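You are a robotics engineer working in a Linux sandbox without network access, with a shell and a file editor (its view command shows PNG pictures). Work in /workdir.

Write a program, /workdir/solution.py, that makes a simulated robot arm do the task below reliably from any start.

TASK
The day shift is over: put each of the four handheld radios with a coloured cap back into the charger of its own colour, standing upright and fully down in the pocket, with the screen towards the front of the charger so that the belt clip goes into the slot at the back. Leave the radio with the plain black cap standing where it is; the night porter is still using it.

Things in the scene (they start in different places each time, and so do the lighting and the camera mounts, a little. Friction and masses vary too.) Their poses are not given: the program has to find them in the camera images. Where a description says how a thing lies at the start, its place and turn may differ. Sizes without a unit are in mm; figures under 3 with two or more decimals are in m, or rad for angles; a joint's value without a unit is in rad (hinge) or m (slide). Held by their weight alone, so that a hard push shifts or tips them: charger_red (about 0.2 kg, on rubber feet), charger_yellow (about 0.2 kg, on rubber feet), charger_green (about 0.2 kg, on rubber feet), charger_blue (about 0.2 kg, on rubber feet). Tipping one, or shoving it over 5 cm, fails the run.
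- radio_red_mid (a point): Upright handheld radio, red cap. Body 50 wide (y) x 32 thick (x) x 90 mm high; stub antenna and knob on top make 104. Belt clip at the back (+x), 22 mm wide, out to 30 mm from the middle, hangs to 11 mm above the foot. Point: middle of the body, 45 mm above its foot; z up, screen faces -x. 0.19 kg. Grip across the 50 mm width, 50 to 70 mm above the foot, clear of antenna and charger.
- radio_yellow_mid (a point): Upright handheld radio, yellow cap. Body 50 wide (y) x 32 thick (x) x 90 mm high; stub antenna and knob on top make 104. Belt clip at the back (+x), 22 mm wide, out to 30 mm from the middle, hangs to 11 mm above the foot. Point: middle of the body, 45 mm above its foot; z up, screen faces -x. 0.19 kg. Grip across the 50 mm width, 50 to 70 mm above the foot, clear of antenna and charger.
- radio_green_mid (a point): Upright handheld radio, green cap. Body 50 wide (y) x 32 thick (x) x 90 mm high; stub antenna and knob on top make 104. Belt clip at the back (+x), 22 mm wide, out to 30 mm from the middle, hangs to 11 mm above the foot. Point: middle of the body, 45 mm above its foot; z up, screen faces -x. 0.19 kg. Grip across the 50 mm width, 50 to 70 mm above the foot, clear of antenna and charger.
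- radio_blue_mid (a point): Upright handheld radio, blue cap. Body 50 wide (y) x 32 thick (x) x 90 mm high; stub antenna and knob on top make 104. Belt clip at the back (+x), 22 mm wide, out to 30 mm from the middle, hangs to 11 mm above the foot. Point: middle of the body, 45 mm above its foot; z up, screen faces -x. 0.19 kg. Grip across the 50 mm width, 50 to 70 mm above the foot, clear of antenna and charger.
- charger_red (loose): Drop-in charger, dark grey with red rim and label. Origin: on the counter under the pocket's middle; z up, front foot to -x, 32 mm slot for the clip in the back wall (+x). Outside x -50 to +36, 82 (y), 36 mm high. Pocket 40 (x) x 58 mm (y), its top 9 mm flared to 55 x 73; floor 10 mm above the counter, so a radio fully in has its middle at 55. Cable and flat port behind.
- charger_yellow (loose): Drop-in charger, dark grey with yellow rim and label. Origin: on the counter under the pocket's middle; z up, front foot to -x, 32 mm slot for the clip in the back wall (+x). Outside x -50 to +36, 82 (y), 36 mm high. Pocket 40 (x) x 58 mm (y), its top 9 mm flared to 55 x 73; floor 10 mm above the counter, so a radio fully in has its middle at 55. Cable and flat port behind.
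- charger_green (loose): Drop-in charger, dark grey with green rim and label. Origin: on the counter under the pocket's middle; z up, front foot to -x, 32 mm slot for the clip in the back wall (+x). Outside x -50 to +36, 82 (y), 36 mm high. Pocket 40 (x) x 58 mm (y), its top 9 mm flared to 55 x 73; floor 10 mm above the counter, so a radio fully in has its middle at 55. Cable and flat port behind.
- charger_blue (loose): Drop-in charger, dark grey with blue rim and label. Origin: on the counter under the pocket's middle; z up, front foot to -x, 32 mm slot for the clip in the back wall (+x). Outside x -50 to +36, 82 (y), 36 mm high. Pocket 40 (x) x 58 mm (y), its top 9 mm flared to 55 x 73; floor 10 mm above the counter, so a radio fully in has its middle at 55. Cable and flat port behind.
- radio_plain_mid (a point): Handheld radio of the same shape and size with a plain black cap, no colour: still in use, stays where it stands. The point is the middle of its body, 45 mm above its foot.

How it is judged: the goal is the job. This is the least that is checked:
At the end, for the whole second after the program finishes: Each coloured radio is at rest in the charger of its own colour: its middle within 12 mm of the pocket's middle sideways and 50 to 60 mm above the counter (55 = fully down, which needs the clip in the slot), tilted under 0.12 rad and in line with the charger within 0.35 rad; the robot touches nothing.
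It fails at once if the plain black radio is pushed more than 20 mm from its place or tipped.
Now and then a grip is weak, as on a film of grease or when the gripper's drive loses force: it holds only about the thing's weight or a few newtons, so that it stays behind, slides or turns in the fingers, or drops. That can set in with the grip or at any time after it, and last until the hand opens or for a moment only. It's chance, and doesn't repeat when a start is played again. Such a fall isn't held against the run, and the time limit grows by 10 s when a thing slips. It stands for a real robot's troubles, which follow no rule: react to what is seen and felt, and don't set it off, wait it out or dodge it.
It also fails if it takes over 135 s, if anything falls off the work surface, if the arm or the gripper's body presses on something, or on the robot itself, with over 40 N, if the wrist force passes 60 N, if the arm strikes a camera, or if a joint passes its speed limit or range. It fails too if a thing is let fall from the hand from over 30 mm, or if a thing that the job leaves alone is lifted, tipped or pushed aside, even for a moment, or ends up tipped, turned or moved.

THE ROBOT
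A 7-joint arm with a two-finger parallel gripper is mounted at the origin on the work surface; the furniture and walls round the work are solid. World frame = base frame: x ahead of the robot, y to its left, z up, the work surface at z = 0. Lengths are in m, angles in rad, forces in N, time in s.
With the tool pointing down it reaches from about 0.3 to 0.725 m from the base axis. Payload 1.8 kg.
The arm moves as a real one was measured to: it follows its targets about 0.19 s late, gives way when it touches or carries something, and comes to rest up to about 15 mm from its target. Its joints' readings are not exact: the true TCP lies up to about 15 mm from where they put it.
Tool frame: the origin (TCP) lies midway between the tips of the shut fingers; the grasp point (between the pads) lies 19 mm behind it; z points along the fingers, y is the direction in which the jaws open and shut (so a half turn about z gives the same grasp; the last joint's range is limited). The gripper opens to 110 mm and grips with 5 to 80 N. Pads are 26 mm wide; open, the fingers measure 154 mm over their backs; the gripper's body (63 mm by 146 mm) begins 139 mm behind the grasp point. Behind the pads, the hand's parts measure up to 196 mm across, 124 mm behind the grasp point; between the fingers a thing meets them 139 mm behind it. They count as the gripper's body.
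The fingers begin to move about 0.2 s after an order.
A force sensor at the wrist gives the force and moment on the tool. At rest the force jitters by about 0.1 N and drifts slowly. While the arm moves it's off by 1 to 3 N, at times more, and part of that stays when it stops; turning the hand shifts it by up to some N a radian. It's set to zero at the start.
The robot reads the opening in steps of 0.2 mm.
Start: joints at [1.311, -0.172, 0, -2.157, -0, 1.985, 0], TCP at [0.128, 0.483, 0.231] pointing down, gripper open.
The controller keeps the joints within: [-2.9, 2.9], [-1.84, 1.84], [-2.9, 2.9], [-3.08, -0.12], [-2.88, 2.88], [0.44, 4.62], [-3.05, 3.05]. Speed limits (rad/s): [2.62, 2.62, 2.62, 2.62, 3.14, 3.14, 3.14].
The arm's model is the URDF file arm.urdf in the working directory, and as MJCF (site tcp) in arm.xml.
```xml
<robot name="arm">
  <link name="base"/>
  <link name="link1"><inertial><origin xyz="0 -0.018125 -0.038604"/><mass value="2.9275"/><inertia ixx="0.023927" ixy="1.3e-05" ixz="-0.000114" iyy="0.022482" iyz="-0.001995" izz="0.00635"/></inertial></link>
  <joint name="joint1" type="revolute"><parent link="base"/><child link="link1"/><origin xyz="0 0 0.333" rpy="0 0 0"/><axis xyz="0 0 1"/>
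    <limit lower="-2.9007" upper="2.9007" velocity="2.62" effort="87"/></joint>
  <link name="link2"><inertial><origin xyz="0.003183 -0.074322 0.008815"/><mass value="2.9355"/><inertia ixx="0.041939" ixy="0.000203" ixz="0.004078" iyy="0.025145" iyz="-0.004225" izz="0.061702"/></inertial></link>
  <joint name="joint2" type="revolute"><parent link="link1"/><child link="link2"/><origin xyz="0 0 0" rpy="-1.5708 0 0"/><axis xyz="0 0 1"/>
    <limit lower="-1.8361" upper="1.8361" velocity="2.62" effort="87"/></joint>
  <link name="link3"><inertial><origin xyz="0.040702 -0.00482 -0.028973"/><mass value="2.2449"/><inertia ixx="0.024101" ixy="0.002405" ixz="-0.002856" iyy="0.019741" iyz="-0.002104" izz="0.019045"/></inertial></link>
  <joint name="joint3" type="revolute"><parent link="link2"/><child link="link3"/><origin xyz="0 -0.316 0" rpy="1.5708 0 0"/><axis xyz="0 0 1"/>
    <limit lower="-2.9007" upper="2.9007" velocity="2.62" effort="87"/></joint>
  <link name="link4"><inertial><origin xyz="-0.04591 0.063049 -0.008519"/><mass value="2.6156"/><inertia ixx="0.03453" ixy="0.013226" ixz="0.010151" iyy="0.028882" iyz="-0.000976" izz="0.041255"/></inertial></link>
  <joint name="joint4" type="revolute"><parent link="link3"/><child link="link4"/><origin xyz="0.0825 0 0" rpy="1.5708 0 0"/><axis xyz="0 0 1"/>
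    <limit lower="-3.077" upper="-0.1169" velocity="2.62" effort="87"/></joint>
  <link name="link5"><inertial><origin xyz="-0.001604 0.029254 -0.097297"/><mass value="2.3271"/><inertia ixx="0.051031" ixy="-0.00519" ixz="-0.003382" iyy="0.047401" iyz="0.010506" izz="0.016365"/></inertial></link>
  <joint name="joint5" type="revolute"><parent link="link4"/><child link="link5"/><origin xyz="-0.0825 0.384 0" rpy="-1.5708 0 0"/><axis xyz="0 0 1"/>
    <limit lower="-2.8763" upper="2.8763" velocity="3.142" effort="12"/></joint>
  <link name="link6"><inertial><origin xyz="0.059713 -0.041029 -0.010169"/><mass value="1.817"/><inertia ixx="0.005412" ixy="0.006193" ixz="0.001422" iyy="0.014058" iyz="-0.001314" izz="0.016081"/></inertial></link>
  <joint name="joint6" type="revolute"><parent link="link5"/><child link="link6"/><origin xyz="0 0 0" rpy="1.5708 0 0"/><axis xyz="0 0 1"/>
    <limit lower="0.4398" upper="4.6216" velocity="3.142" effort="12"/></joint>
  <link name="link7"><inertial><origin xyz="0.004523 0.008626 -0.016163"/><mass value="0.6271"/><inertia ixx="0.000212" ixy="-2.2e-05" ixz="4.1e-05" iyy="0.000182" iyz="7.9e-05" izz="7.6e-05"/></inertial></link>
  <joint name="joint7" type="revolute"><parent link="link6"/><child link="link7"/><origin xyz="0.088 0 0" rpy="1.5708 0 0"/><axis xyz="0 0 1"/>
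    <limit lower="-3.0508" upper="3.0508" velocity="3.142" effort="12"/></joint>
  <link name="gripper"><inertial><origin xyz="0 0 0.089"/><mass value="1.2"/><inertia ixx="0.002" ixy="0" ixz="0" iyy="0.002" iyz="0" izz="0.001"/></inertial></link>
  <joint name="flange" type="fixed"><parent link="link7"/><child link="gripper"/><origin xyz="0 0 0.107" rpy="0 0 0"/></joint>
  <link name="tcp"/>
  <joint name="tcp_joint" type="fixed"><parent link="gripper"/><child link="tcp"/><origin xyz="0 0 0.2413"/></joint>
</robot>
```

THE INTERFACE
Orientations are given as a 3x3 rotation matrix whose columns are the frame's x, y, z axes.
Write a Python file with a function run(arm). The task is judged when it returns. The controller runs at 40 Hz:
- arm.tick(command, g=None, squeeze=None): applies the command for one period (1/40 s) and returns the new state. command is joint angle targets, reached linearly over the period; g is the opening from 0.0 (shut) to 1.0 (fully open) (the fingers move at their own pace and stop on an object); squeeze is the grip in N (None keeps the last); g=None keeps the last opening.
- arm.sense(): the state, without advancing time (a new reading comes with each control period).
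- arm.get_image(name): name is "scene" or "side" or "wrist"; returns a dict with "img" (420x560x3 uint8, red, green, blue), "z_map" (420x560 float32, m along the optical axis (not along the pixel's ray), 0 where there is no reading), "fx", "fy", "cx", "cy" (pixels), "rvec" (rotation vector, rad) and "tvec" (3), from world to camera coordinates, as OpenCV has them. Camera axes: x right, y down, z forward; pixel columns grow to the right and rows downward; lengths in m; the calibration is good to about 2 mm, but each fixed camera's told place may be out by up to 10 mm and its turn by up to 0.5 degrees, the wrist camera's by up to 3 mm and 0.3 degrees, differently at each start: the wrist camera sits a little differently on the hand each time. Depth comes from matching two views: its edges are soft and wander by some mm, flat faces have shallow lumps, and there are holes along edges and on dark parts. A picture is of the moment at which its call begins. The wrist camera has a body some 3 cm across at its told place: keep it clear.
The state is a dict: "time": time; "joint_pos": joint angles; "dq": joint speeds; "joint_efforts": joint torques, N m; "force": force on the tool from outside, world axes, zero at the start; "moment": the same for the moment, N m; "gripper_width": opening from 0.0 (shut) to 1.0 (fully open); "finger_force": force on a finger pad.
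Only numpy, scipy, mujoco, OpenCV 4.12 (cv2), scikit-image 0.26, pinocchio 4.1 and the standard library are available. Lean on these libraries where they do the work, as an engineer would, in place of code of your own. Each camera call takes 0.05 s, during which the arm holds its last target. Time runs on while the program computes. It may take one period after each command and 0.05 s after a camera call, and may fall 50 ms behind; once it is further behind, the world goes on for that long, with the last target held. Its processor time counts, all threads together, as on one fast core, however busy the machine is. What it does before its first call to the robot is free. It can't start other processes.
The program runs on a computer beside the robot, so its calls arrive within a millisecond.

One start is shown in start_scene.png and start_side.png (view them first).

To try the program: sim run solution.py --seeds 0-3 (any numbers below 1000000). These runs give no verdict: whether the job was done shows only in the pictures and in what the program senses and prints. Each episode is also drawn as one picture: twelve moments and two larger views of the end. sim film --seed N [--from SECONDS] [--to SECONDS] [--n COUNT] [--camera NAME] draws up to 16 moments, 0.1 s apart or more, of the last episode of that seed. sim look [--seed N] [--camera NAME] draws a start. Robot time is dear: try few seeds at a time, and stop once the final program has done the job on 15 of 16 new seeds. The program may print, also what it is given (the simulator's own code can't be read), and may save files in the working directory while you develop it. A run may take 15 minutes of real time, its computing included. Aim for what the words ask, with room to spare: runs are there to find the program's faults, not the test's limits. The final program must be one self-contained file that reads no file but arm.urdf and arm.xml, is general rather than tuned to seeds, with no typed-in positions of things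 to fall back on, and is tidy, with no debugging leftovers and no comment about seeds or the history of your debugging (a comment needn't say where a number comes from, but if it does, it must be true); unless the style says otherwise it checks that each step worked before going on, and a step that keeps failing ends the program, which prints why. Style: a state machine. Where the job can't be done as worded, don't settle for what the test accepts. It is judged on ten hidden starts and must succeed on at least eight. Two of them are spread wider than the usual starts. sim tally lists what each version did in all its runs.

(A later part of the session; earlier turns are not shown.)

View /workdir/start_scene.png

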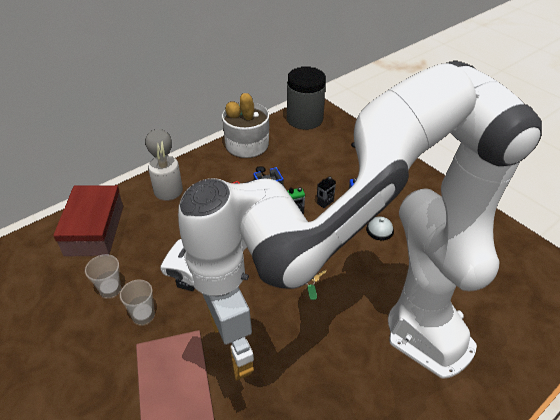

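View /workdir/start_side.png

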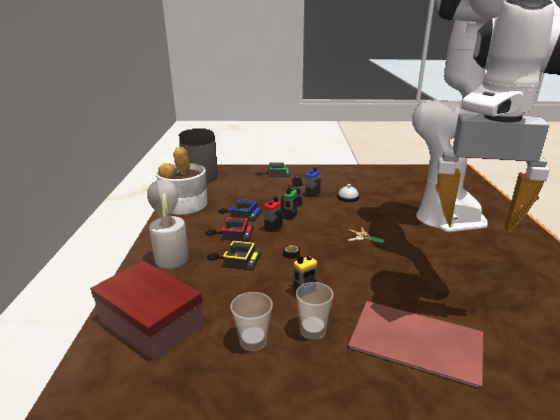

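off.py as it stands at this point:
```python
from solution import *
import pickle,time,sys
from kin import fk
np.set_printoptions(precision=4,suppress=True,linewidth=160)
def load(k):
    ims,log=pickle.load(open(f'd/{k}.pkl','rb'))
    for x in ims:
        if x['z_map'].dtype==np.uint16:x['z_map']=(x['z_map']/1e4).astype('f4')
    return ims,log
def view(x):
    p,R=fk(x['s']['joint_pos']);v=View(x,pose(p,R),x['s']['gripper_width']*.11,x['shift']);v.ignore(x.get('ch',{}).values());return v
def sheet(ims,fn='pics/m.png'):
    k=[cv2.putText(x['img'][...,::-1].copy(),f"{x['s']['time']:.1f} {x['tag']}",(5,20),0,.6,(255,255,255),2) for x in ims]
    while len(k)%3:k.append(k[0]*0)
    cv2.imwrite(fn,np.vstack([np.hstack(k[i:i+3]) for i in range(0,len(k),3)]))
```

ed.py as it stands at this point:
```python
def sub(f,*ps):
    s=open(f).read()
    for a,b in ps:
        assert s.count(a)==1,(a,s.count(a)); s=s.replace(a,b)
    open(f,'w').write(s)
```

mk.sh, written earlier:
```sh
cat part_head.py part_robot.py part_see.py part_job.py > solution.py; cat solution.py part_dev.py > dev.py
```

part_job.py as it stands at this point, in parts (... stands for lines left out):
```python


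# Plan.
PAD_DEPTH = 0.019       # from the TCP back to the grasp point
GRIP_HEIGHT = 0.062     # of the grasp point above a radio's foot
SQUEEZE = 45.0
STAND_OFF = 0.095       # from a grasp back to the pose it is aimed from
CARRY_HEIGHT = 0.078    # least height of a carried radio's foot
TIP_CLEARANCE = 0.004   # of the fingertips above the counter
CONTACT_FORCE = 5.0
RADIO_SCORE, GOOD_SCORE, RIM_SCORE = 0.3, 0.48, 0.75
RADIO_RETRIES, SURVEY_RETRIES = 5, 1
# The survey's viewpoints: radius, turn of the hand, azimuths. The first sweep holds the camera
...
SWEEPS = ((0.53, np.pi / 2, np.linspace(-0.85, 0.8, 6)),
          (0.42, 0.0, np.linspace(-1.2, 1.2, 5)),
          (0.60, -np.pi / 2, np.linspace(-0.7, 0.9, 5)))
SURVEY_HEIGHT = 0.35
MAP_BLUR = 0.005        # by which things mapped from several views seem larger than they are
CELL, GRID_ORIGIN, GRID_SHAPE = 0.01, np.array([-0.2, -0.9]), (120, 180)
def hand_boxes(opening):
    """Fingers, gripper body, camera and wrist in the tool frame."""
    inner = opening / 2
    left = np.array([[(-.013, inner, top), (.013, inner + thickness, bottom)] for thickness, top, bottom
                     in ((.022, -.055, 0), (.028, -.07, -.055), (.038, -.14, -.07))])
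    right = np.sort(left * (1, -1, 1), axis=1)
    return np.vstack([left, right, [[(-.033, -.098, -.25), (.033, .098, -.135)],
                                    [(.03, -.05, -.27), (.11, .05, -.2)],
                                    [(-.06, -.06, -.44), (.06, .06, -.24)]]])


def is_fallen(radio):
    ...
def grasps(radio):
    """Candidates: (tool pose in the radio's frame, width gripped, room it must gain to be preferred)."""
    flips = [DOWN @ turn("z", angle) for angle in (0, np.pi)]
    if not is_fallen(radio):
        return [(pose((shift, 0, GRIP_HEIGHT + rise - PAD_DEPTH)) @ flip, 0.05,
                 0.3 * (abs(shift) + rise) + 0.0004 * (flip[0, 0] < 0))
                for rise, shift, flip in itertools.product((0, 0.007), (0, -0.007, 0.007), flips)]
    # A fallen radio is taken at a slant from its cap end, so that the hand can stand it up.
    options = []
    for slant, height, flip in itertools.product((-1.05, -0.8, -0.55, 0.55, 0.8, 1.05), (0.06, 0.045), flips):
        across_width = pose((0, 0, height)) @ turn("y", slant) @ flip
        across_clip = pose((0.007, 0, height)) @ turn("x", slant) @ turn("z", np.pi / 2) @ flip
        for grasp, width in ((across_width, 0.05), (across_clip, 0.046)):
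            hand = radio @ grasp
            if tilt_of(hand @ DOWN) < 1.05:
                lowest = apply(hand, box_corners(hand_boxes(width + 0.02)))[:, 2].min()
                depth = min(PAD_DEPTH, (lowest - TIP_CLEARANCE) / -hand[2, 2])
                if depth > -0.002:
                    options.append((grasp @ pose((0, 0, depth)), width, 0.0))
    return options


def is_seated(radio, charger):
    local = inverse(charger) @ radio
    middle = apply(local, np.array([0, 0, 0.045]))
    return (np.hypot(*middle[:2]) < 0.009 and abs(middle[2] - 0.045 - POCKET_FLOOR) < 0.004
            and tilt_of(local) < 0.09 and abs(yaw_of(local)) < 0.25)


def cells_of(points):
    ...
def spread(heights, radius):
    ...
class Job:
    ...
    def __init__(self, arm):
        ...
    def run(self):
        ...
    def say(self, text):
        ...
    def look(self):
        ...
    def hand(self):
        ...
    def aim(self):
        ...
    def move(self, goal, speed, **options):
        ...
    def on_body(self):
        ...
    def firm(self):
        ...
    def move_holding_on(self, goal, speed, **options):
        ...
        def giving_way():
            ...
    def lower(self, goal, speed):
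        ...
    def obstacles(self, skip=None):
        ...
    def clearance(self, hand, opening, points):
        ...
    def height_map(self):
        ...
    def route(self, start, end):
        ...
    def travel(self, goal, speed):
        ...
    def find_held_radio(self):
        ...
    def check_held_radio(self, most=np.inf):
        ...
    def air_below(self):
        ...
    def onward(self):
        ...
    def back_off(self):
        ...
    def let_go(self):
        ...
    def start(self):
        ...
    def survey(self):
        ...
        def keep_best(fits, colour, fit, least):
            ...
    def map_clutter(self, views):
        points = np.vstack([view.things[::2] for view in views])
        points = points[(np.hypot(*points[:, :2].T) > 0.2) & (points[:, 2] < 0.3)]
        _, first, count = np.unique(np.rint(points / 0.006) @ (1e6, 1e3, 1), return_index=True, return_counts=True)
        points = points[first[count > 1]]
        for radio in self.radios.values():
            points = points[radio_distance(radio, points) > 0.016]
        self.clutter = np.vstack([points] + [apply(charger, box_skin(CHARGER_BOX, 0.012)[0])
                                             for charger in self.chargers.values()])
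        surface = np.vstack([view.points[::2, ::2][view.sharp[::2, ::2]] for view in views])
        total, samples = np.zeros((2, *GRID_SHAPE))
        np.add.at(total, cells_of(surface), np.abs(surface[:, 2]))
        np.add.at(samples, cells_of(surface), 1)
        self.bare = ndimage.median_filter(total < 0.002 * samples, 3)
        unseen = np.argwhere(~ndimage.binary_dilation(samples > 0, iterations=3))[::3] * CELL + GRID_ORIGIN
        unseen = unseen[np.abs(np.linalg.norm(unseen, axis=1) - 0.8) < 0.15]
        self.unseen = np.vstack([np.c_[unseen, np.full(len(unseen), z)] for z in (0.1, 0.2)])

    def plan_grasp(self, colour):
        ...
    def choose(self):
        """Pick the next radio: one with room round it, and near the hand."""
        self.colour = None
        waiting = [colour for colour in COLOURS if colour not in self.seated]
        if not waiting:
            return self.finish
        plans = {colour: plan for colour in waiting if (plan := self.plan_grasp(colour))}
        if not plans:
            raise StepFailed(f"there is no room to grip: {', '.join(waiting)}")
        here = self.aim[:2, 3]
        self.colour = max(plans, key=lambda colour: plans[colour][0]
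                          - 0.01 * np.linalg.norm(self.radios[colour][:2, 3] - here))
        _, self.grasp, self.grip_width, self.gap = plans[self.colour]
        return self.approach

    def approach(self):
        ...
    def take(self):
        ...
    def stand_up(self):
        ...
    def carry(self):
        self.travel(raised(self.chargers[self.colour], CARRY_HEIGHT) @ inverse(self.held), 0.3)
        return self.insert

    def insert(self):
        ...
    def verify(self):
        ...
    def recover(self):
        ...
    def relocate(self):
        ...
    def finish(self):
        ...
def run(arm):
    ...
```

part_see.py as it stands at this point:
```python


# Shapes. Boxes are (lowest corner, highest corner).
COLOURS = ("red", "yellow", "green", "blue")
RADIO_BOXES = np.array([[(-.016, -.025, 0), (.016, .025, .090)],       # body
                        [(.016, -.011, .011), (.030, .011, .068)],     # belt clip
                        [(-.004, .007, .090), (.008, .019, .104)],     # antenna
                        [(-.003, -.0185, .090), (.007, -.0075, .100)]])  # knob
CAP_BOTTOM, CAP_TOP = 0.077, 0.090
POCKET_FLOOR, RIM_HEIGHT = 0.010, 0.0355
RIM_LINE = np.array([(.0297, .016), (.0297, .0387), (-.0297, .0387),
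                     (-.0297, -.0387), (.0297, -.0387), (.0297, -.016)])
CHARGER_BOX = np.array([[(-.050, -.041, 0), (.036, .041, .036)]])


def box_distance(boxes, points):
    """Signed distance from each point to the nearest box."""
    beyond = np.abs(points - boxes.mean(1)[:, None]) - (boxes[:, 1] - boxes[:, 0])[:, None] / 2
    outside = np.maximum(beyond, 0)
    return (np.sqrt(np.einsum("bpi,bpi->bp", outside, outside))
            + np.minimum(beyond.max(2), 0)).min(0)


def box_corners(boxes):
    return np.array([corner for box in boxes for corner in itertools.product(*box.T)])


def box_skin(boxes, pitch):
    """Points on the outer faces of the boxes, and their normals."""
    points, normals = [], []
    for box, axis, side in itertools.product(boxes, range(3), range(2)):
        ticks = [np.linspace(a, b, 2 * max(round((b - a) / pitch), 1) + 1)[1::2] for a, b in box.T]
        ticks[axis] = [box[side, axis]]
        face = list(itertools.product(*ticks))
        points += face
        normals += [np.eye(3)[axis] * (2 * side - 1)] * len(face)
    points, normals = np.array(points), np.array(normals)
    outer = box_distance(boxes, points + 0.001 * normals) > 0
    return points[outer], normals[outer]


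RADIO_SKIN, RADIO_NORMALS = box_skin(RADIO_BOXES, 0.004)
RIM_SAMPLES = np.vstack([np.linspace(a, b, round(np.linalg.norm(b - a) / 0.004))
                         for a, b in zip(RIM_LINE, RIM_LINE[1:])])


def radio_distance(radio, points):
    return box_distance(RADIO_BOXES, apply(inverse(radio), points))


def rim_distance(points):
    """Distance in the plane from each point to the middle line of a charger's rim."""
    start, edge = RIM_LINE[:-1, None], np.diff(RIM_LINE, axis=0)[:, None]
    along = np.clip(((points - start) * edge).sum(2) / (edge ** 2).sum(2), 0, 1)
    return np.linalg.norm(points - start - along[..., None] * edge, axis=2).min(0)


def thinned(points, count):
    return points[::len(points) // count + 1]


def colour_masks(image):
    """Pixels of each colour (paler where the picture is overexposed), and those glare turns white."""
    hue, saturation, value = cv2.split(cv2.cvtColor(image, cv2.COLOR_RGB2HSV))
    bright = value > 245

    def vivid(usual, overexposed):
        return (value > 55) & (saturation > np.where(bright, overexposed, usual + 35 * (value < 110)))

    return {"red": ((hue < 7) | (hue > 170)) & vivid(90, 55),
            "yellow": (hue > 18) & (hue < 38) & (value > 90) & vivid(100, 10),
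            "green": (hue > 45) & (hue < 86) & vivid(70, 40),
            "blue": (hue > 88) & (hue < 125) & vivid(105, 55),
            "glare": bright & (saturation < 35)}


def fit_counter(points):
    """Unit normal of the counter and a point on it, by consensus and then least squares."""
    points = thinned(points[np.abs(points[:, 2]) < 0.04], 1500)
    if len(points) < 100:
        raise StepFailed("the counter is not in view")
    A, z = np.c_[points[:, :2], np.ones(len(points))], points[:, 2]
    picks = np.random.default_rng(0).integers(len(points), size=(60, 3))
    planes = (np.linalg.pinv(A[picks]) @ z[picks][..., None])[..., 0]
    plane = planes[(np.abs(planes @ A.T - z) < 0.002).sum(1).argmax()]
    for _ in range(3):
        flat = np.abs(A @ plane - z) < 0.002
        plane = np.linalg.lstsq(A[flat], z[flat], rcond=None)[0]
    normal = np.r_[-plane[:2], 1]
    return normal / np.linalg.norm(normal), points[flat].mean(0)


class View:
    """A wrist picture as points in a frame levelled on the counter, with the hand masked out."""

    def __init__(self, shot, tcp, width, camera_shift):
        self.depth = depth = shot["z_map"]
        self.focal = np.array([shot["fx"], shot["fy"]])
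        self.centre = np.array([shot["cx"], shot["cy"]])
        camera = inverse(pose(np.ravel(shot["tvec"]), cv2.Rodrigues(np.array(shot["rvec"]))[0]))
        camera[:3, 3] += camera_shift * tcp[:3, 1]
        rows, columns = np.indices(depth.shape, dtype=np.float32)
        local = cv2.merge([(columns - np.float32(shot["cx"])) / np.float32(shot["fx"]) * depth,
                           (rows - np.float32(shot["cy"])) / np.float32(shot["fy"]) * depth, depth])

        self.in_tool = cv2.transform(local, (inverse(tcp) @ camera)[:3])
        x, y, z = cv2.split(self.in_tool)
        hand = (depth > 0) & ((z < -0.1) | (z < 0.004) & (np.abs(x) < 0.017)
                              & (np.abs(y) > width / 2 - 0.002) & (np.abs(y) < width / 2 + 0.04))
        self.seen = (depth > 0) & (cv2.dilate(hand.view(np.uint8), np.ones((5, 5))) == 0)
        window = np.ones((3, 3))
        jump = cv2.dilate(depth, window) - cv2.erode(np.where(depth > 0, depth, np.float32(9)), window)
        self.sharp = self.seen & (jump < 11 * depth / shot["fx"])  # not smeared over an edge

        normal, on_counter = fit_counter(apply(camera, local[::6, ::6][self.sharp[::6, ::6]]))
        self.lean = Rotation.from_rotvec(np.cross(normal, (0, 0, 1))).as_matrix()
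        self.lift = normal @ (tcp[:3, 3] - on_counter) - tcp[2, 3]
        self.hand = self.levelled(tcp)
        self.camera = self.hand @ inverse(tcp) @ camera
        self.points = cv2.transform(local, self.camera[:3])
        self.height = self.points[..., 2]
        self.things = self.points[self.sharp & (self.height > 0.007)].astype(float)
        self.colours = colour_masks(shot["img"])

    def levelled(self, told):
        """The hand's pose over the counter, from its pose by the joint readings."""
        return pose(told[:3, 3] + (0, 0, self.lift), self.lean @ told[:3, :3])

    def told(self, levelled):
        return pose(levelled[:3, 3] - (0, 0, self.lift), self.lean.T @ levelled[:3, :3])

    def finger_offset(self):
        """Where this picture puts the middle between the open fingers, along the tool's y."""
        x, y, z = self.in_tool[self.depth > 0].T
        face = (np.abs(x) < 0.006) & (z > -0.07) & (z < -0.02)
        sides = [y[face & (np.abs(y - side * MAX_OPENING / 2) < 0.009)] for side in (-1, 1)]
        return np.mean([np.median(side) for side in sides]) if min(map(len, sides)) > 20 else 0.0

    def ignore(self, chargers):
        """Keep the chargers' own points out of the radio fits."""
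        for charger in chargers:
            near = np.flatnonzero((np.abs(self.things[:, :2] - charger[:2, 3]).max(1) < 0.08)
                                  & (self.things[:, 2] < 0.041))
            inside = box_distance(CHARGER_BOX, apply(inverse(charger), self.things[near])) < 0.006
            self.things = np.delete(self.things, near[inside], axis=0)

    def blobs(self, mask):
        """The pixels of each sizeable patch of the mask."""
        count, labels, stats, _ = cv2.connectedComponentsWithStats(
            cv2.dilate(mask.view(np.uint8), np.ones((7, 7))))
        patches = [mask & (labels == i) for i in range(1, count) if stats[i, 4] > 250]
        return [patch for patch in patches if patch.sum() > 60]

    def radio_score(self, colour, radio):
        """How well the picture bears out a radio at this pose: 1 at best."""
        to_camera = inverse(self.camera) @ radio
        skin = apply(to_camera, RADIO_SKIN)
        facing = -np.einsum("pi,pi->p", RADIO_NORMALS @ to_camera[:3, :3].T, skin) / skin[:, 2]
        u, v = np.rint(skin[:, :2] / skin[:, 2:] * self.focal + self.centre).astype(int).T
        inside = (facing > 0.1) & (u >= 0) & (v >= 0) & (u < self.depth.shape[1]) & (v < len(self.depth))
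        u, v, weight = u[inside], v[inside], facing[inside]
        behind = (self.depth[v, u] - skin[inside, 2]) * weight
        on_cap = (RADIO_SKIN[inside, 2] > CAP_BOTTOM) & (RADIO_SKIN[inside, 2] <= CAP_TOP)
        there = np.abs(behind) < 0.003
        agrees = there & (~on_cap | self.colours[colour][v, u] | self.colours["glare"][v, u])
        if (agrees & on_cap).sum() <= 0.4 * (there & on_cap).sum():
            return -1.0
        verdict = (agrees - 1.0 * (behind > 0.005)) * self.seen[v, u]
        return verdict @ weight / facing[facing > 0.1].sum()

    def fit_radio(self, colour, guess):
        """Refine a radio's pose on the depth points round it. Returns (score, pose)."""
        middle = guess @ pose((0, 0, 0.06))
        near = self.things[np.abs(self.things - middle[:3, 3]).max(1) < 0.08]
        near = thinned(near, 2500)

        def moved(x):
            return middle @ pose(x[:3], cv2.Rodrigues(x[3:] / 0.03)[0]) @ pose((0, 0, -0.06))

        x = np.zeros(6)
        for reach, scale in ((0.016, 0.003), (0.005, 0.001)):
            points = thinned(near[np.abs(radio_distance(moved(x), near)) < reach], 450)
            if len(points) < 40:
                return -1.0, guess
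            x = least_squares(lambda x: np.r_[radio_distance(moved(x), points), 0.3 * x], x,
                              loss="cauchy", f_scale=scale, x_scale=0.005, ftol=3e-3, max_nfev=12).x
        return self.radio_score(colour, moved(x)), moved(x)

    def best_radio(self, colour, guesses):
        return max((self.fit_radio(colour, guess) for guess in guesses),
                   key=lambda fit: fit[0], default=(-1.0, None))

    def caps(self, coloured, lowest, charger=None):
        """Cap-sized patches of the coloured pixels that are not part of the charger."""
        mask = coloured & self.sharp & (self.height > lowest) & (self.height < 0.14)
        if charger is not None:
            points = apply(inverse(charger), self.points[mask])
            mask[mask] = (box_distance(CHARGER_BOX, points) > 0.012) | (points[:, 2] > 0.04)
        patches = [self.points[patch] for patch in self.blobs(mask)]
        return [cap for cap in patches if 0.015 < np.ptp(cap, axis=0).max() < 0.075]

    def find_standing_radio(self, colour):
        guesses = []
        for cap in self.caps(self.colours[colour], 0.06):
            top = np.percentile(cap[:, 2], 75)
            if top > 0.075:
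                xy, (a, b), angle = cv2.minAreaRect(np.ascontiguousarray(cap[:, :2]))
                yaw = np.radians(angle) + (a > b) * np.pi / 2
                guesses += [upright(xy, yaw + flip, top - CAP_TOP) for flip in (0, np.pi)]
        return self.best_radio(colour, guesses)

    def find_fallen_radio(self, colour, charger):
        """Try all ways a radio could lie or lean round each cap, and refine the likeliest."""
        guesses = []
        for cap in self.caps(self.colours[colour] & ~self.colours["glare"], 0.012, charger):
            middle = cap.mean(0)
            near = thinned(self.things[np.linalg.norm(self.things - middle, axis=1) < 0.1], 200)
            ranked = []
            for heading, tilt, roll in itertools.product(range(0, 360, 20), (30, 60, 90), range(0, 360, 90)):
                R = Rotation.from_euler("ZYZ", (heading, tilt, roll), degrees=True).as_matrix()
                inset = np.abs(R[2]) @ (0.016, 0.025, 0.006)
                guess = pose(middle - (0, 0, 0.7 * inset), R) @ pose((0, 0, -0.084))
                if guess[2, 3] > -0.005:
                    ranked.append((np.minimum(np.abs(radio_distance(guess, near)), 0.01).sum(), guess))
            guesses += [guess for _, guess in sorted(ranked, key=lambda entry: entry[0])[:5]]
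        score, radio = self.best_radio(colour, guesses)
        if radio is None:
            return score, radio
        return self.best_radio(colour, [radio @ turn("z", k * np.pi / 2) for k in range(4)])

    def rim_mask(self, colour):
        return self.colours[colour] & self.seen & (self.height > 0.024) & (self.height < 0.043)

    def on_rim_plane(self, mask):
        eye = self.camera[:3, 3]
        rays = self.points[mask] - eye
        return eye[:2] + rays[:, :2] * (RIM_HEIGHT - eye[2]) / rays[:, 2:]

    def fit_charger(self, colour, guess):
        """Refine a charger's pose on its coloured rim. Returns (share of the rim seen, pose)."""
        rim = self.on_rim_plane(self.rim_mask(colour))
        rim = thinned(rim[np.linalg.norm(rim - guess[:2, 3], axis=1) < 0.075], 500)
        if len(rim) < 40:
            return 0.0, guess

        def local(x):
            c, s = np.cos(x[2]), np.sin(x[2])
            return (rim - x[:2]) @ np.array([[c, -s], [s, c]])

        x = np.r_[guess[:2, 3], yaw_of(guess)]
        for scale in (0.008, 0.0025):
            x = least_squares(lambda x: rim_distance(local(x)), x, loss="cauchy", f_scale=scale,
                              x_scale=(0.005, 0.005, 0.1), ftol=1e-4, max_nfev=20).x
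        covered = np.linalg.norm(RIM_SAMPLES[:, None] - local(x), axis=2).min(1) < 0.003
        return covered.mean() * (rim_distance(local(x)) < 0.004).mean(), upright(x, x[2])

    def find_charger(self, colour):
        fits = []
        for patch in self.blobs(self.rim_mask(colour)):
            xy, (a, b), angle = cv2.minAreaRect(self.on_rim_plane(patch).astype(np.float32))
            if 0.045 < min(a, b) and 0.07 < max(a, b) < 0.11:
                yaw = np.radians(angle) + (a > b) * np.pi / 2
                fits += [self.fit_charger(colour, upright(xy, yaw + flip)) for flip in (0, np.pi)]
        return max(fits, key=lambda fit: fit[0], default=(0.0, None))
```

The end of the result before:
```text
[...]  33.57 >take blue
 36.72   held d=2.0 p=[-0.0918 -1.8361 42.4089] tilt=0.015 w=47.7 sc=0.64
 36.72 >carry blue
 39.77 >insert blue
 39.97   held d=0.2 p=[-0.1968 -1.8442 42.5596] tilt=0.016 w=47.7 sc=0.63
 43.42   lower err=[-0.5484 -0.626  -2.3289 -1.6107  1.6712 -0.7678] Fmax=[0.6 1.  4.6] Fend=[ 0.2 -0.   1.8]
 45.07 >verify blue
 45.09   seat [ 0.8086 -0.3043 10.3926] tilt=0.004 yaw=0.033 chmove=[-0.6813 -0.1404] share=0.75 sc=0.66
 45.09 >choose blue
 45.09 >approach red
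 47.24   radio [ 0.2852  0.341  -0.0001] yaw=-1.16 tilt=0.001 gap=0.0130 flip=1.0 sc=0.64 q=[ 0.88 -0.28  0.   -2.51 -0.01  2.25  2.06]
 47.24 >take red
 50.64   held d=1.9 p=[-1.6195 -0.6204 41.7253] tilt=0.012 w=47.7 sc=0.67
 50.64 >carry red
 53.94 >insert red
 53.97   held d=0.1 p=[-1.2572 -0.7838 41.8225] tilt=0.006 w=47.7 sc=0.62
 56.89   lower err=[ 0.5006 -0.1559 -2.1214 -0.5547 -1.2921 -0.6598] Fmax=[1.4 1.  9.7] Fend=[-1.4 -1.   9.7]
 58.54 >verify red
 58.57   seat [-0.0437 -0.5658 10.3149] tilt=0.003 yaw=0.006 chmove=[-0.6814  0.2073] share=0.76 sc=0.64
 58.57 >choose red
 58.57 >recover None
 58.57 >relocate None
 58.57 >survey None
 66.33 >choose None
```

```bash
cd /workdir; cat > t7.py <<'E'
from off import *
ims,log=load('15652');S=[x for x in ims if x['tag'] in('recover','relocate')][:2]+[x for x in ims if x['tag']=='survey'][-6:];sheet(S[:2]+S[-4:])
for x in S:
    v=view(x);print(x['s']['time'],v.find_fallen_radio('yellow',x['ch']['yellow']))
E
python3 t7.py
```

View /workdir/pics/m.png

```text
14.8833 (np.float64(0.6524479396688139), array([[ 0.0559, -0.107 ,  0.9927,  0.557 ],
       [ 0.5883,  0.8069,  0.0538, -0.2273],
       [-0.8067,  0.5809,  0.1081,  0.0306],
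       [ 0.    ,  0.    ,  0.    ,  1.    ]]))
16.875 (np.float64(0.643613803919045), array([[-0.2633, -0.1523,  0.9526,  0.5632],
       [ 0.8366,  0.4556,  0.3041, -0.2516],
       [-0.4803,  0.8771,  0.0075,  0.029 ],
       [ 0.    ,  0.    ,  0.    ,  1.    ]]))
61.1417 (-1.0, None)
62.1417 (-1.0, array([[ 0.4291, -0.2114,  0.8782,  0.4484],
       [ 0.8975, -0.0096, -0.4409,  0.246 ],
       [ 0.1016,  0.9774,  0.1856, -0.0182],
       [ 0.    ,  0.    ,  0.    ,  1.    ]]))
63.3 (np.float64(0.3551958864325383), array([[ 0.3173,  0.1349,  0.9387,  0.5645],
       [-0.8444, -0.4102,  0.3444, -0.2527],
       [ 0.4316, -0.9019, -0.0163,  0.0302],
       [ 0.    ,  0.    ,  0.    ,  1.    ]]))
64.325 (-1.0, None)
65.325 (np.float64(0.5827562737372153), array([[-0.2297, -0.1513,  0.9614,  0.5651],
       [ 0.842 ,  0.4646,  0.2743, -0.2538],
       [-0.4882,  0.8725,  0.0207,  0.0283],
       [ 0.    ,  0.    ,  0.    ,  1.    ]]))
66.325 (-1.0, None)
```

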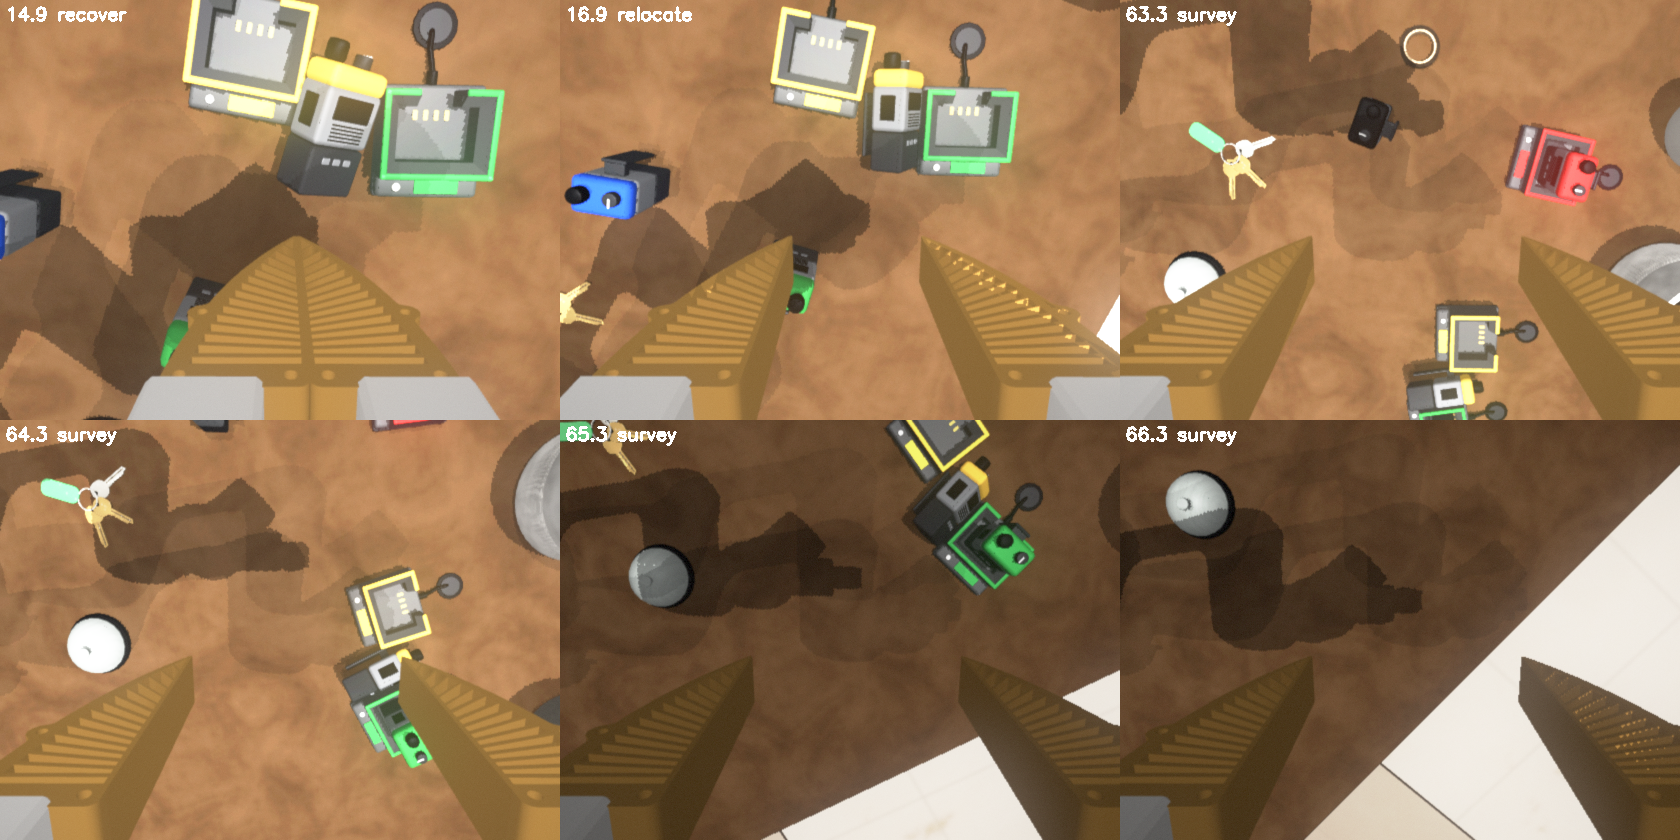

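```bash
cd /workdir; cat > t8.py <<'E'
from off import *
ims,log=load('15652')
class A:
    def sense(s):return ims[0]['s']
j=Job(A());S=[x for x in ims if x['tag']=='survey'][:6];V=[view(x) for x in S]
x=[x for x in ims if x['tag']=='relocate'][0];v=view(x);j.chargers=dict(x['ch'])
for c in COLOURS:
    j.radios[c]=max((w.find_standing_radio(c) for w in V),key=lambda f:f[0])[1]
j.map_clutter(V);radio=j.radios['yellow']=v.find_fallen_radio('yellow',j.chargers['yellow'])[1]
for c in('yellow','green'):print(v.fit_charger(c,j.chargers[c])[1][:2,3],j.chargers[c][:2,3])
pts=np.vstack([j.obstacles('yellow'),j.unseen]);out=[]
flips=[DOWN @ turn("z", a) for a in (0, np.pi)]
for sl,h,fl,d in itertools.product((-1.57,-1.05,-.8,-.55,.55,.8,1.05,1.57),(.015,.03,.045,.06,.075),(0,1),(.019,.008,0,-.008)):
    for n,g,w in(('w',pose((0,0,h))@turn('y',sl)@flips[fl],.05),('c',pose((.007,0,h))@turn('x',sl)@turn('z',np.pi/2)@flips[fl],.046)):
        H=radio@g@pose((0,0,d))
        if tilt_of(H@DOWN)<1.15 and apply(H,box_corners(hand_boxes(w+.02)))[:,2].min()>.003:out.append((round(j.clearance(H,w,pts),4),n,sl,h,fl,d,round(tilt_of(H@DOWN),2),round(awkwardness(j.robot.posture(H)),2)))
for o in sorted(out,reverse=True)[:25]:print(o)
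t=time.time();print(j.plan_grasp('yellow'),time.time()-t)
E
python3 t8.py
```

```text
[ 0.6392 -0.154 ] [ 0.638  -0.1547]
[ 0.624  -0.3019] [ 0.6225 -0.3044]
(np.float64(0.0135), 'c', -1.57, 0.015, 1, -0.008, np.float64(0.5), np.float64(0.56))
(np.float64(0.0135), 'c', -1.57, 0.015, 0, -0.008, np.float64(0.5), np.float64(2.16))
(np.float64(0.0022), 'c', -1.57, 0.03, 1, -0.008, np.float64(0.5), np.float64(0.55))
(np.float64(0.0022), 'c', -1.57, 0.03, 0, -0.008, np.float64(0.5), np.float64(2.13))
(np.float64(-0.008), 'c', -1.57, 0.045, 1, -0.008, np.float64(0.5), np.float64(0.54))
(np.float64(-0.008), 'c', -1.57, 0.045, 0, -0.008, np.float64(0.5), np.float64(1.84))
(np.float64(-0.0087), 'c', -1.57, 0.06, 1, -0.008, np.float64(0.5), np.float64(0.52))
(np.float64(-0.0087), 'c', -1.57, 0.06, 0, -0.008, np.float64(0.5), np.float64(1.88))
(np.float64(-0.0104), 'c', -1.57, 0.075, 1, -0.008, np.float64(0.5), np.float64(0.51))
(np.float64(-0.0104), 'c', -1.57, 0.075, 0, -0.008, np.float64(0.5), np.float64(1.93))
None 0.0015532970428466797
```

```bash
cd /workdir; python3 - <<'E'
from ed import sub
sub('part_job.py',
("inverse(self.held), 0.3)\n        return self.insert","inverse(self.held), 0.2)\n        return self.insert"),
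("    for slant, height, flip in itertools.product((-1.05, -0.8, -0.55, 0.55, 0.8, 1.05), (0.06, 0.045), flips):","    slants = (-1.05, -0.8, -0.55, 0.55, 0.8, 1.05)\n    for slant, height, flip in itertools.product(slants, (0.06, 0.045, 0.032), flips):"),
("width, 0.0))","width, 0.1 * (0.06 - height)))"),
('"""Pick the next radio: one with room round it, and near the hand."""','"""Pick the next radio: a fallen one first, else one with room round it and near the hand."""'),
("key=lambda colour: plans[colour][0]\n","key=lambda colour: plans[colour][0] + 0.015 * is_fallen(self.radios[colour])\n"))
E
sh mk.sh; mv d/*.txt d/fx* old; echo 66 > kind.txt; sim run devdrop.py --seeds 16-19 2>&1 | grep -v '^      [ F]'; for f in d/*.txt; do echo $f; grep -A14 '>recover' $f | head -24; done
```

```text
seed 16: ran (79.65 s, 2.15 s of it while the program computed)
  peaks (forces smoothed over 0.04 s; joint_speed as a share of its limit): {'wrist_N': 3.99, 'joint_speed': 0.65}
  printed:
      14.3 s  carry (yellow): the grip gave way
      31.8 s  the green radio is in its charger
      46.3 s  the blue radio is in its charger
      52.6 s  carry (red): the grip gave way
      69.7 s  the red radio is in its charger
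      69.7 s  choose (all radios): there is no room to grip: yellow
      77.5 s  giving up after repeated failures; the last was in choose (all radios): there is no room to grip: yellow
    saved 15788
seed 17: ran (69.48 s, 1.78 s of it while the program computed)
  peaks (forces smoothed over 0.04 s; joint_speed as a share of its limit): {'wrist_N': 3.55, 'joint_speed': 0.65}
  printed:
      14.9 s  carry (yellow): the grip gave way
      30.7 s  the green radio is in its charger
      38.9 s  carry (blue): the grip gave way
      45.6 s  the blue radio is in its charger
      59.3 s  the red radio is in its charger
      59.3 s  choose (all radios): there is no room to grip: yellow
      67.4 s  giving up after repeated failures; the last was in choose (all radios): there is no room to grip: yellow
    saved 15776
seed 18: ran (75.23 s, 1.03 s of it while the program computed)
  peaks (forces smoothed over 0.04 s; joint_speed as a share of its limit): {'wrist_N': 3.9, 'joint_speed': 0.65}
  printed:
      16.2 s  carry (yellow): the grip gave way
      32.9 s  the yellow radio is in its charger
      46.3 s  the blue radio is in its charger
      60.0 s  the green radio is in its charger
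      72.6 s  the red radio is in its charger
      73.7 s  all four radios are in their chargers
    saved 15774
seed 19: ran (74.61 s, 1.16 s of it while the program computed)
  peaks (forces smoothed over 0.04 s; joint_speed as a share of its limit): {'wrist_N': 5.33, 'joint_speed': 0.65}
  printed:
      14.9 s  carry (red): the grip gave way
      30.4 s  the red radio is in its charger
      43.9 s  the green radio is in its charger
      58.1 s  the blue radio is in its charger
      72.0 s  the yellow radio is in its charger
      73.1 s  all four radios are in their chargers
    saved 15779
seed 16 drawn, picture: /workdir/pics/film_24_16.png
seed 17 drawn, picture: /workdir/pics/film_24_17.png
seed 18 drawn, picture: /workdir/pics/film_24_18.png
seed 19 drawn, picture: /workdir/pics/film_24_19.png
4 run
d/15774.txt
 16.19 >recover yellow
 16.72   held d=-1000.0 p=[-2.0242 -1.6156 41.9321] tilt=0.007 w=0.5 sc=-1.00
 18.73 >relocate yellow
 18.75 >choose yellow
 18.75 >approach yellow
 20.07   radio [ 0.4024 -0.2065  0.0001] yaw=-2.64 tilt=0.014 gap=0.0130 flip=1.0 sc=0.62 q=[-0.47 -0.24  0.01 -2.46 -0.02  2.24  2.19]
 20.07 >take yellow
 23.23   held d=1.8 p=[-2.0494 -1.5243 42.4644] tilt=0.016 w=47.9 sc=0.64
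 23.23 >carry yellow
 28.30 >insert yellow
 28.32   held d=0.4 p=[-2.4286 -2.4281 42.5047] tilt=0.026 w=47.9 sc=0.58
 31.25   lower err=[ 0.4605 -0.5697 -2.7342  0.2369 -0.7244 -0.5851] Fmax=[0.8 1.8 7.8] Fend=[-0.8 -1.8  7.8]
 32.90 >verify yellow
 32.92   seat [ 1.0622 -0.5798 10.4897] tilt=0.011 yaw=-0.034 chmove=[-0.3581 -0.3023] share=0.76 sc=0.64
 32.92 >choose yellow
d/15776.txt
 14.86 >recover yellow
 15.38   held d=-1000.0 p=[-1.6011  0.4967 42.2111] tilt=0.025 w=0.5 sc=-1.00
 17.23 >relocate yellow
 17.26 >choose yellow
 17.26 >approach green
 19.59   radio [ 0.48   -0.1269 -0.0004] yaw=-0.02 tilt=0.013 gap=0.0130 flip=1.0 sc=0.61 q=[-0.25 -0.15 -0.   -2.36 -0.03  2.24 -0.21]
 19.59 >take green
 22.99   held d=1.3 p=[ 0.9043 -1.124  48.7904] tilt=0.013 w=47.9 sc=0.62
 22.99 >carry green
 25.57 >insert green
 25.59   held d=0.9 p=[ 0.4915 -2.3798 48.7387] tilt=0.024 w=47.9 sc=0.56
 29.04   lower err=[-0.1571 -0.5006 -2.2456 -0.3696  1.3139 -3.3667] Fmax=[0.9 0.5 3.7] Fend=[0.  0.2 1.8]
 30.69 >verify green
 30.72   seat [ 1.0801 -0.3486  9.9594] tilt=0.013 yaw=-0.028 chmove=[-0.6704  0.1893] share=0.76 sc=0.60
 30.72 >choose green
--
 38.87 >recover blue
 39.39   held d=3.0 p=[-0.0717 -1.2726 45.2814] tilt=0.012 w=47.7 sc=0.59
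 39.39 >carry blue
 40.89 >insert blue
 40.92   held d=1.0 p=[-0.3573 -0.5015 45.4273] tilt=0.018 w=47.7 sc=0.61
 43.89   lower err=[-0.0118 -0.7571 -1.6606 -1.4704 -0.6031 -0.8919] Fmax=[0.8 0.6 7.8] Fend=[-0.8  0.2  7.8]
 45.54 >verify blue
 45.57   seat [ 0.4772  0.3402 10.1801] tilt=0.003 yaw=-0.031 chmove=[-0.7118  0.1679] share=0.75 sc=0.62
d/15779.txt
 14.88 >recover red
 15.40   held d=-1000.0 p=[ 1.3713 -1.2257 42.8173] tilt=0.003 w=0.5 sc=-1.00
 17.41 >relocate red
 17.43 >choose red
 17.43 >approach red
 18.82   radio [ 0.4466 -0.148  -0.0002] yaw=-0.52 tilt=0.007 gap=0.0130 flip=1.0 sc=0.66 q=[-0.32 -0.2   0.   -2.44 -0.    2.26  0.22]
 18.82 >take red
 22.10   held d=1.5 p=[ 0.6983 -0.8436 42.5694] tilt=0.010 w=47.9 sc=0.61
 22.10 >carry red
 25.32 >insert red
 25.35   held d=0.1 p=[ 0.51   -1.0854 42.5644] tilt=0.013 w=47.9 sc=0.58
 28.77   lower err=[-0.0309 -0.4019 -2.4194 -0.2149  0.7897 -2.501 ] Fmax=[1.3 0.5 3.5] Fend=[-0.1  0.2  1.9]
 30.43 >verify red
 30.45   seat [ 0.11   -0.1283 10.2474] tilt=0.007 yaw=0.001 chmove=[-0.6275 -0.2631] share=0.75 sc=0.61
 30.45 >choose red
d/15788.txt
 14.35 >recover yellow
 14.88   held d=-1000.0 p=[ 1.0118 -0.8734 42.3972] tilt=0.008 w=0.5 sc=-1.00
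 16.80 >relocate yellow
 16.82 >choose yellow
 16.82 >approach green
 20.19   radio [ 0.4413 -0.1891 -0.0001] yaw=-3.11 tilt=0.001 gap=0.0130 flip=1.0 sc=0.66 q=[-0.41 -0.17  0.   -2.39 -0.01  2.25  2.72]
 20.19 >take green
 23.27   held d=1.6 p=[-1.0272 -2.4383 42.3143] tilt=0.009 w=47.7 sc=0.61
 23.27 >carry green
 26.67 >insert green
 26.69   held d=0.6 p=[-1.2996 -1.9918 42.3902] tilt=0.013 w=47.7 sc=0.61
 30.14   lower err=[-0.3589 -0.1475 -2.4141 -0.3584  0.9395 -0.26  ] Fmax=[1.1 0.7 4.2] Fend=[-0.5  0.2  2.1]
 31.79 >verify green
 31.82   seat [ 0.6642  0.173  10.2372] tilt=0.013 yaw=0.007 chmove=[-0.5828  0.1698] share=0.75 sc=0.61
 31.82 >choose green
--
 52.58 >recover red
 52.88   held d=1.8 p=[-1.2213 -2.413  41.723 ] tilt=0.013 w=48.6 sc=0.62
 54.56   lower err=[-0.9557 -1.319  -5.5378 -3.982   2.3701 -4.4855] Fmax=[1.  1.  5.3] Fend=[-0.5 -0.6  5.3]
 56.21 >relocate red
 56.23 >choose red
 56.23 >approach red
 57.62   radio [ 0.2884  0.3414 -0.0001] yaw=-1.16 tilt=0.007 gap=0.0130 flip=1.0 sc=0.65 q=[ 0.87 -0.26  0.01 -2.49 -0.02  2.25  2.05]
 57.62 >take red
```

```bash
cd /workdir; cat > t7.py <<'E'
from off import *
A=[]
for k in('15788','15776'):
    ims,log=load(k);S=[x for x in ims if x['tag'] in('recover','relocate')][:2];A+=S+[x for x in ims if x['tag']=='survey'][-2:-1]
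    x=S[1];print(view(x).find_fallen_radio('yellow',x['ch']['yellow']))
sheet(A)
E
python3 t7.py
```

View /workdir/pics/m.png

```text
(np.float64(0.5500466352833718), array([[-0.8978,  0.0662,  0.4353,  0.5269],
       [-0.4349,  0.0218, -0.9002, -0.2769],
       [-0.0691, -0.9976,  0.0092,  0.025 ],
       [ 0.    ,  0.    ,  0.    ,  1.    ]]))
(np.float64(0.5857964052553654), array([[ 0.7122, -0.6967, -0.086 ,  0.5449],
       [ 0.0652, -0.0563,  0.9963, -0.1271],
       [-0.699 , -0.7152,  0.0054,  0.028 ],
       [ 0.    ,  0.    ,  0.    ,  1.    ]]))
```

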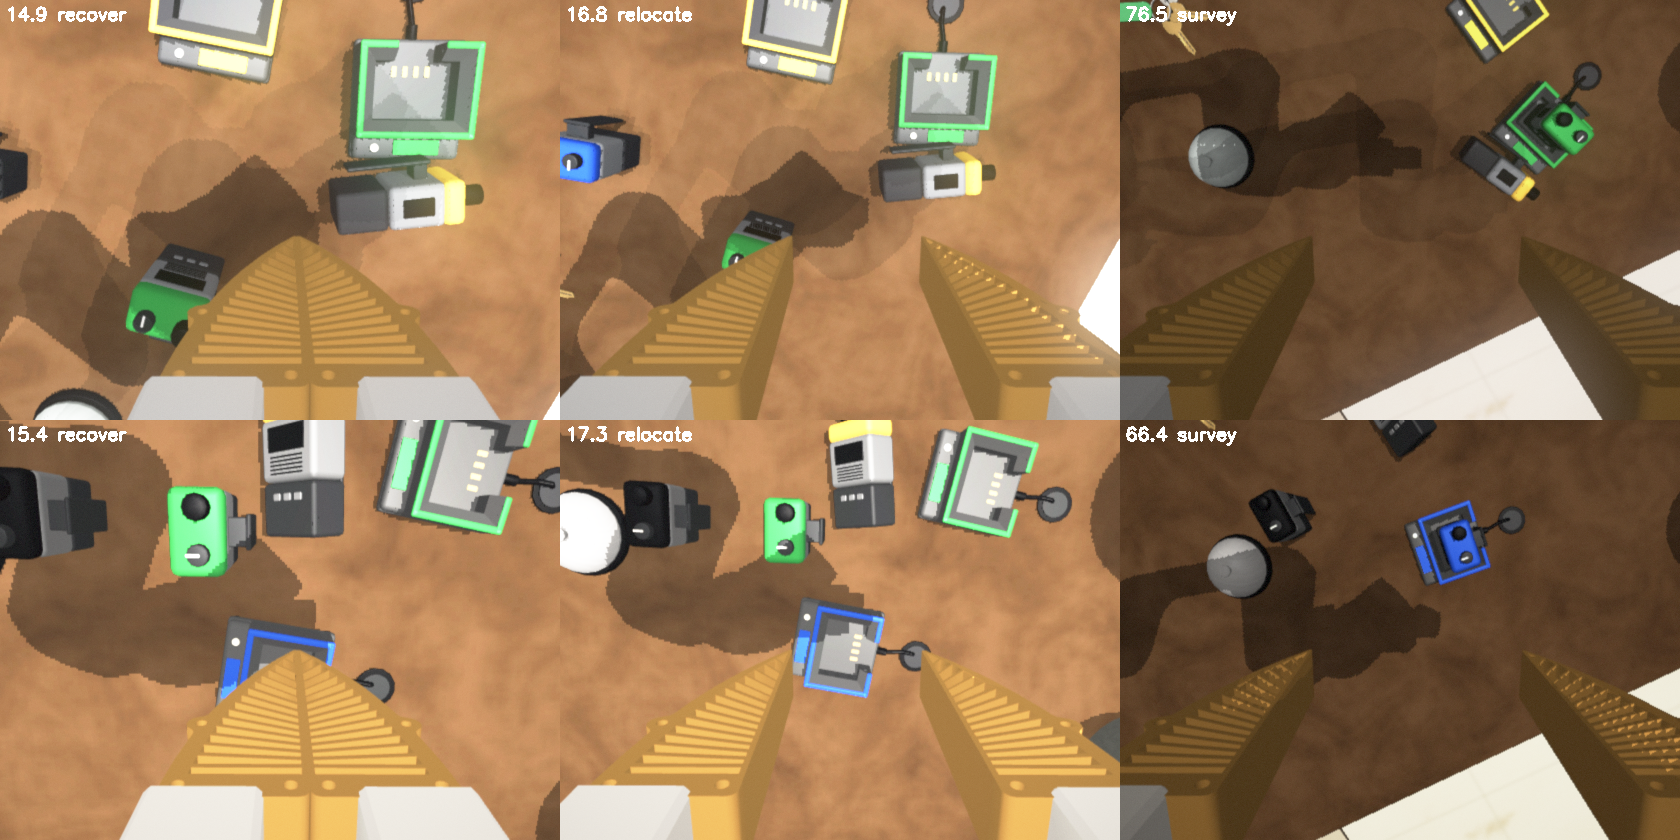

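```bash
cd /workdir; python3 - <<'E'
from ed import sub
s=open('part_job.py').read()
def between(a,b,new):
    global s
    i=s.index(a);j=s.index(b,i);s=s[:i]+new+s[j:]
between("    # A fallen radio is taken","def is_seated",'''    # A fallen radio is taken at a slant from its cap end, so that the hand can stand it up.
    options = []
    for (roll, middle, width), slant, height, flip in itertools.product(
            JAW_AXES, (-1.05, -0.8, -0.55, 0.55, 0.8, 1.05), (0.055, 0.043, 0.03), flips):
        grasp = pose((middle, 0, height)) @ turn("z", roll) @ turn("y", slant) @ flip
        hand = radio @ grasp
        if tilt_of(hand @ DOWN) < 1.05 and abs(hand[2, 1]) < 0.45:
            lowest = apply(hand, box_corners(hand_boxes(width + 0.02)))[:, 2].min()
            deepest = min(PAD_DEPTH, (lowest - TIP_CLEARANCE) / -hand[2, 2])
            options += [(grasp @ pose((0, 0, depth)), width, 0.1 * (0.055 - height) + 0.4 * (PAD_DEPTH - depth))
                        for depth in np.arange(deepest, -0.002, -0.008)]
    return options


''')
open('part_job.py','w').write(s)
sub('part_job.py',
("in ((.022, -.055, 0), (.028","in ((.014, -.03, 0), (.022, -.055, -.03), (.028"),
("SQUEEZE = 45.0\n",'''# Ways to span a fallen radio: turn of the jaws about its long axis, x of their middle, width.
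# They are side to side, screen to clip, and the two diagonals that bear on a clip's edge.
JAW_AXES = ((0.0, 0.0, 0.05), (np.pi / 2, 0.007, 0.046), (np.pi / 4, 0.0, 0.058), (-np.pi / 4, 0.0, 0.058))
SQUEEZE = 45.0
'''),
("box_skin(CHARGER_BOX, 0.012)","box_skin(CHARGER_BOXES, 0.01)"),
("+ 0.015 * is_fallen","+ 0.025 * is_fallen"))
s=open('part_see.py').read().replace("CHARGER_BOX = np.array([[(-.050, -.041, 0), (.036, .041, .036)]])","""CHARGER_BOX = np.array([[(-.050, -.041, 0), (.036, .041, .015)],     # base with the front foot
                          [(-.032, -.041, 0), (.032, .041, .036)]])    # walls of the pocket""").replace("CHARGER_BOX","CHARGER_BOXES");open('part_see.py','w').write(s)
E
sh mk.sh; cat > t8.py <<'E'
from off import *
for k in('15652','15788','15776'):
    ims,log=load(k)
    class A:
        def sense(s):return ims[0]['s']
    j=Job(A());S=[x for x in ims if x['tag']=='survey'][:6];V=[view(x) for x in S]
    x=[x for x in ims if x['tag']=='relocate'][0];v=view(x);j.chargers=dict(x['ch'])
    for c in COLOURS:
        j.radios[c]=max((w.find_standing_radio(c) for w in V),key=lambda f:f[0])[1]
    j.map_clutter(V);radio=j.radios['yellow']=v.find_fallen_radio('yellow',j.chargers['yellow'])[1]
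    for rep in range(2):
        pts=np.vstack([j.obstacles('yellow'),j.unseen]);G=grasps(radio)
        print(k,len(G),sorted([(round(float(j.clearance(radio@g,w,pts)),4),w,float(round(awkwardness(j.robot.posture(radio@g)),1))) for g,w,h in G])[-5:])
        t=time.time();p=j.plan_grasp('yellow');print('  ',p and (p[0],p[1][:3,3],p[2],p[3],tilt_of(radio@p[1]@DOWN)),time.time()-t)
        for c in('red','green','blue'):j.radios[c]=raised(j.chargers[c],.01)
    P=apply(inverse(j.chargers['green']),v.points[v.sharp]);print('foot h',np.percentile(P[(abs(P[:,0]+.042)<.004)&(abs(P[:,1])<.03),2],[10,50,90]))
E
python3 t8.py
```

```text
15652 18 [(-0.0058, 0.058, inf), (-0.0056, 0.058, inf), (-0.0056, 0.058, inf), (-0.0051, 0.058, inf), (-0.0051, 0.058, inf)]
   None 0.15357208251953125
15652 18 [(-0.0069, 0.058, inf), (-0.0061, 0.058, inf), (-0.0061, 0.058, inf), (-0.0051, 0.058, inf), (-0.0051, 0.058, inf)]
   None 0.15986013412475586
foot h [0.0142 0.0163 0.0176]
15788 46 [(-0.0005, 0.046, 0.1), (-0.0005, 0.046, inf), (-0.0005, 0.046, inf), (-0.0, 0.046, 0.1), (-0.0, 0.046, 0.1)]
   (np.float64(-0.01016236740810591), array([ 0.007 , -0.0121,  0.023 ]), 0.046, np.float64(0.005), np.float64(0.5134197423504198)) 0.44010043144226074
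15788 46 [(-0.0057, 0.046, 0.1), (-0.0039, 0.046, inf), (-0.0039, 0.046, inf), (-0.002, 0.046, inf), (-0.002, 0.046, inf)]
   None 0.3692433834075928
foot h [0.0158 0.0173 0.0261]
15776 54 [(0.0155, 0.058, 0.6), (0.0159, 0.058, 0.4), (0.0159, 0.058, 0.4), (0.0166, 0.058, 0.5), (0.0166, 0.058, 0.5)]
   (np.float64(0.00711139137941705), array([0.0018, 0.0018, 0.0535]), 0.058, np.float64(0.008752671110486731), np.float64(0.5155382940252222)) 0.5547401905059814
15776 54 [(0.0155, 0.058, 0.6), (0.0171, 0.058, 0.5), (0.0171, 0.058, 0.5), (0.0182, 0.058, 0.4), (0.0182, 0.058, 0.4)]
   (np.float64(0.009350674994675469), array([0.0018, 0.0018, 0.0535]), 0.058, np.float64(0.009984277098878861), np.float64(0.5155382940252222)) 0.5319249629974365
foot h [0.0147 0.0166 0.018 ]
```

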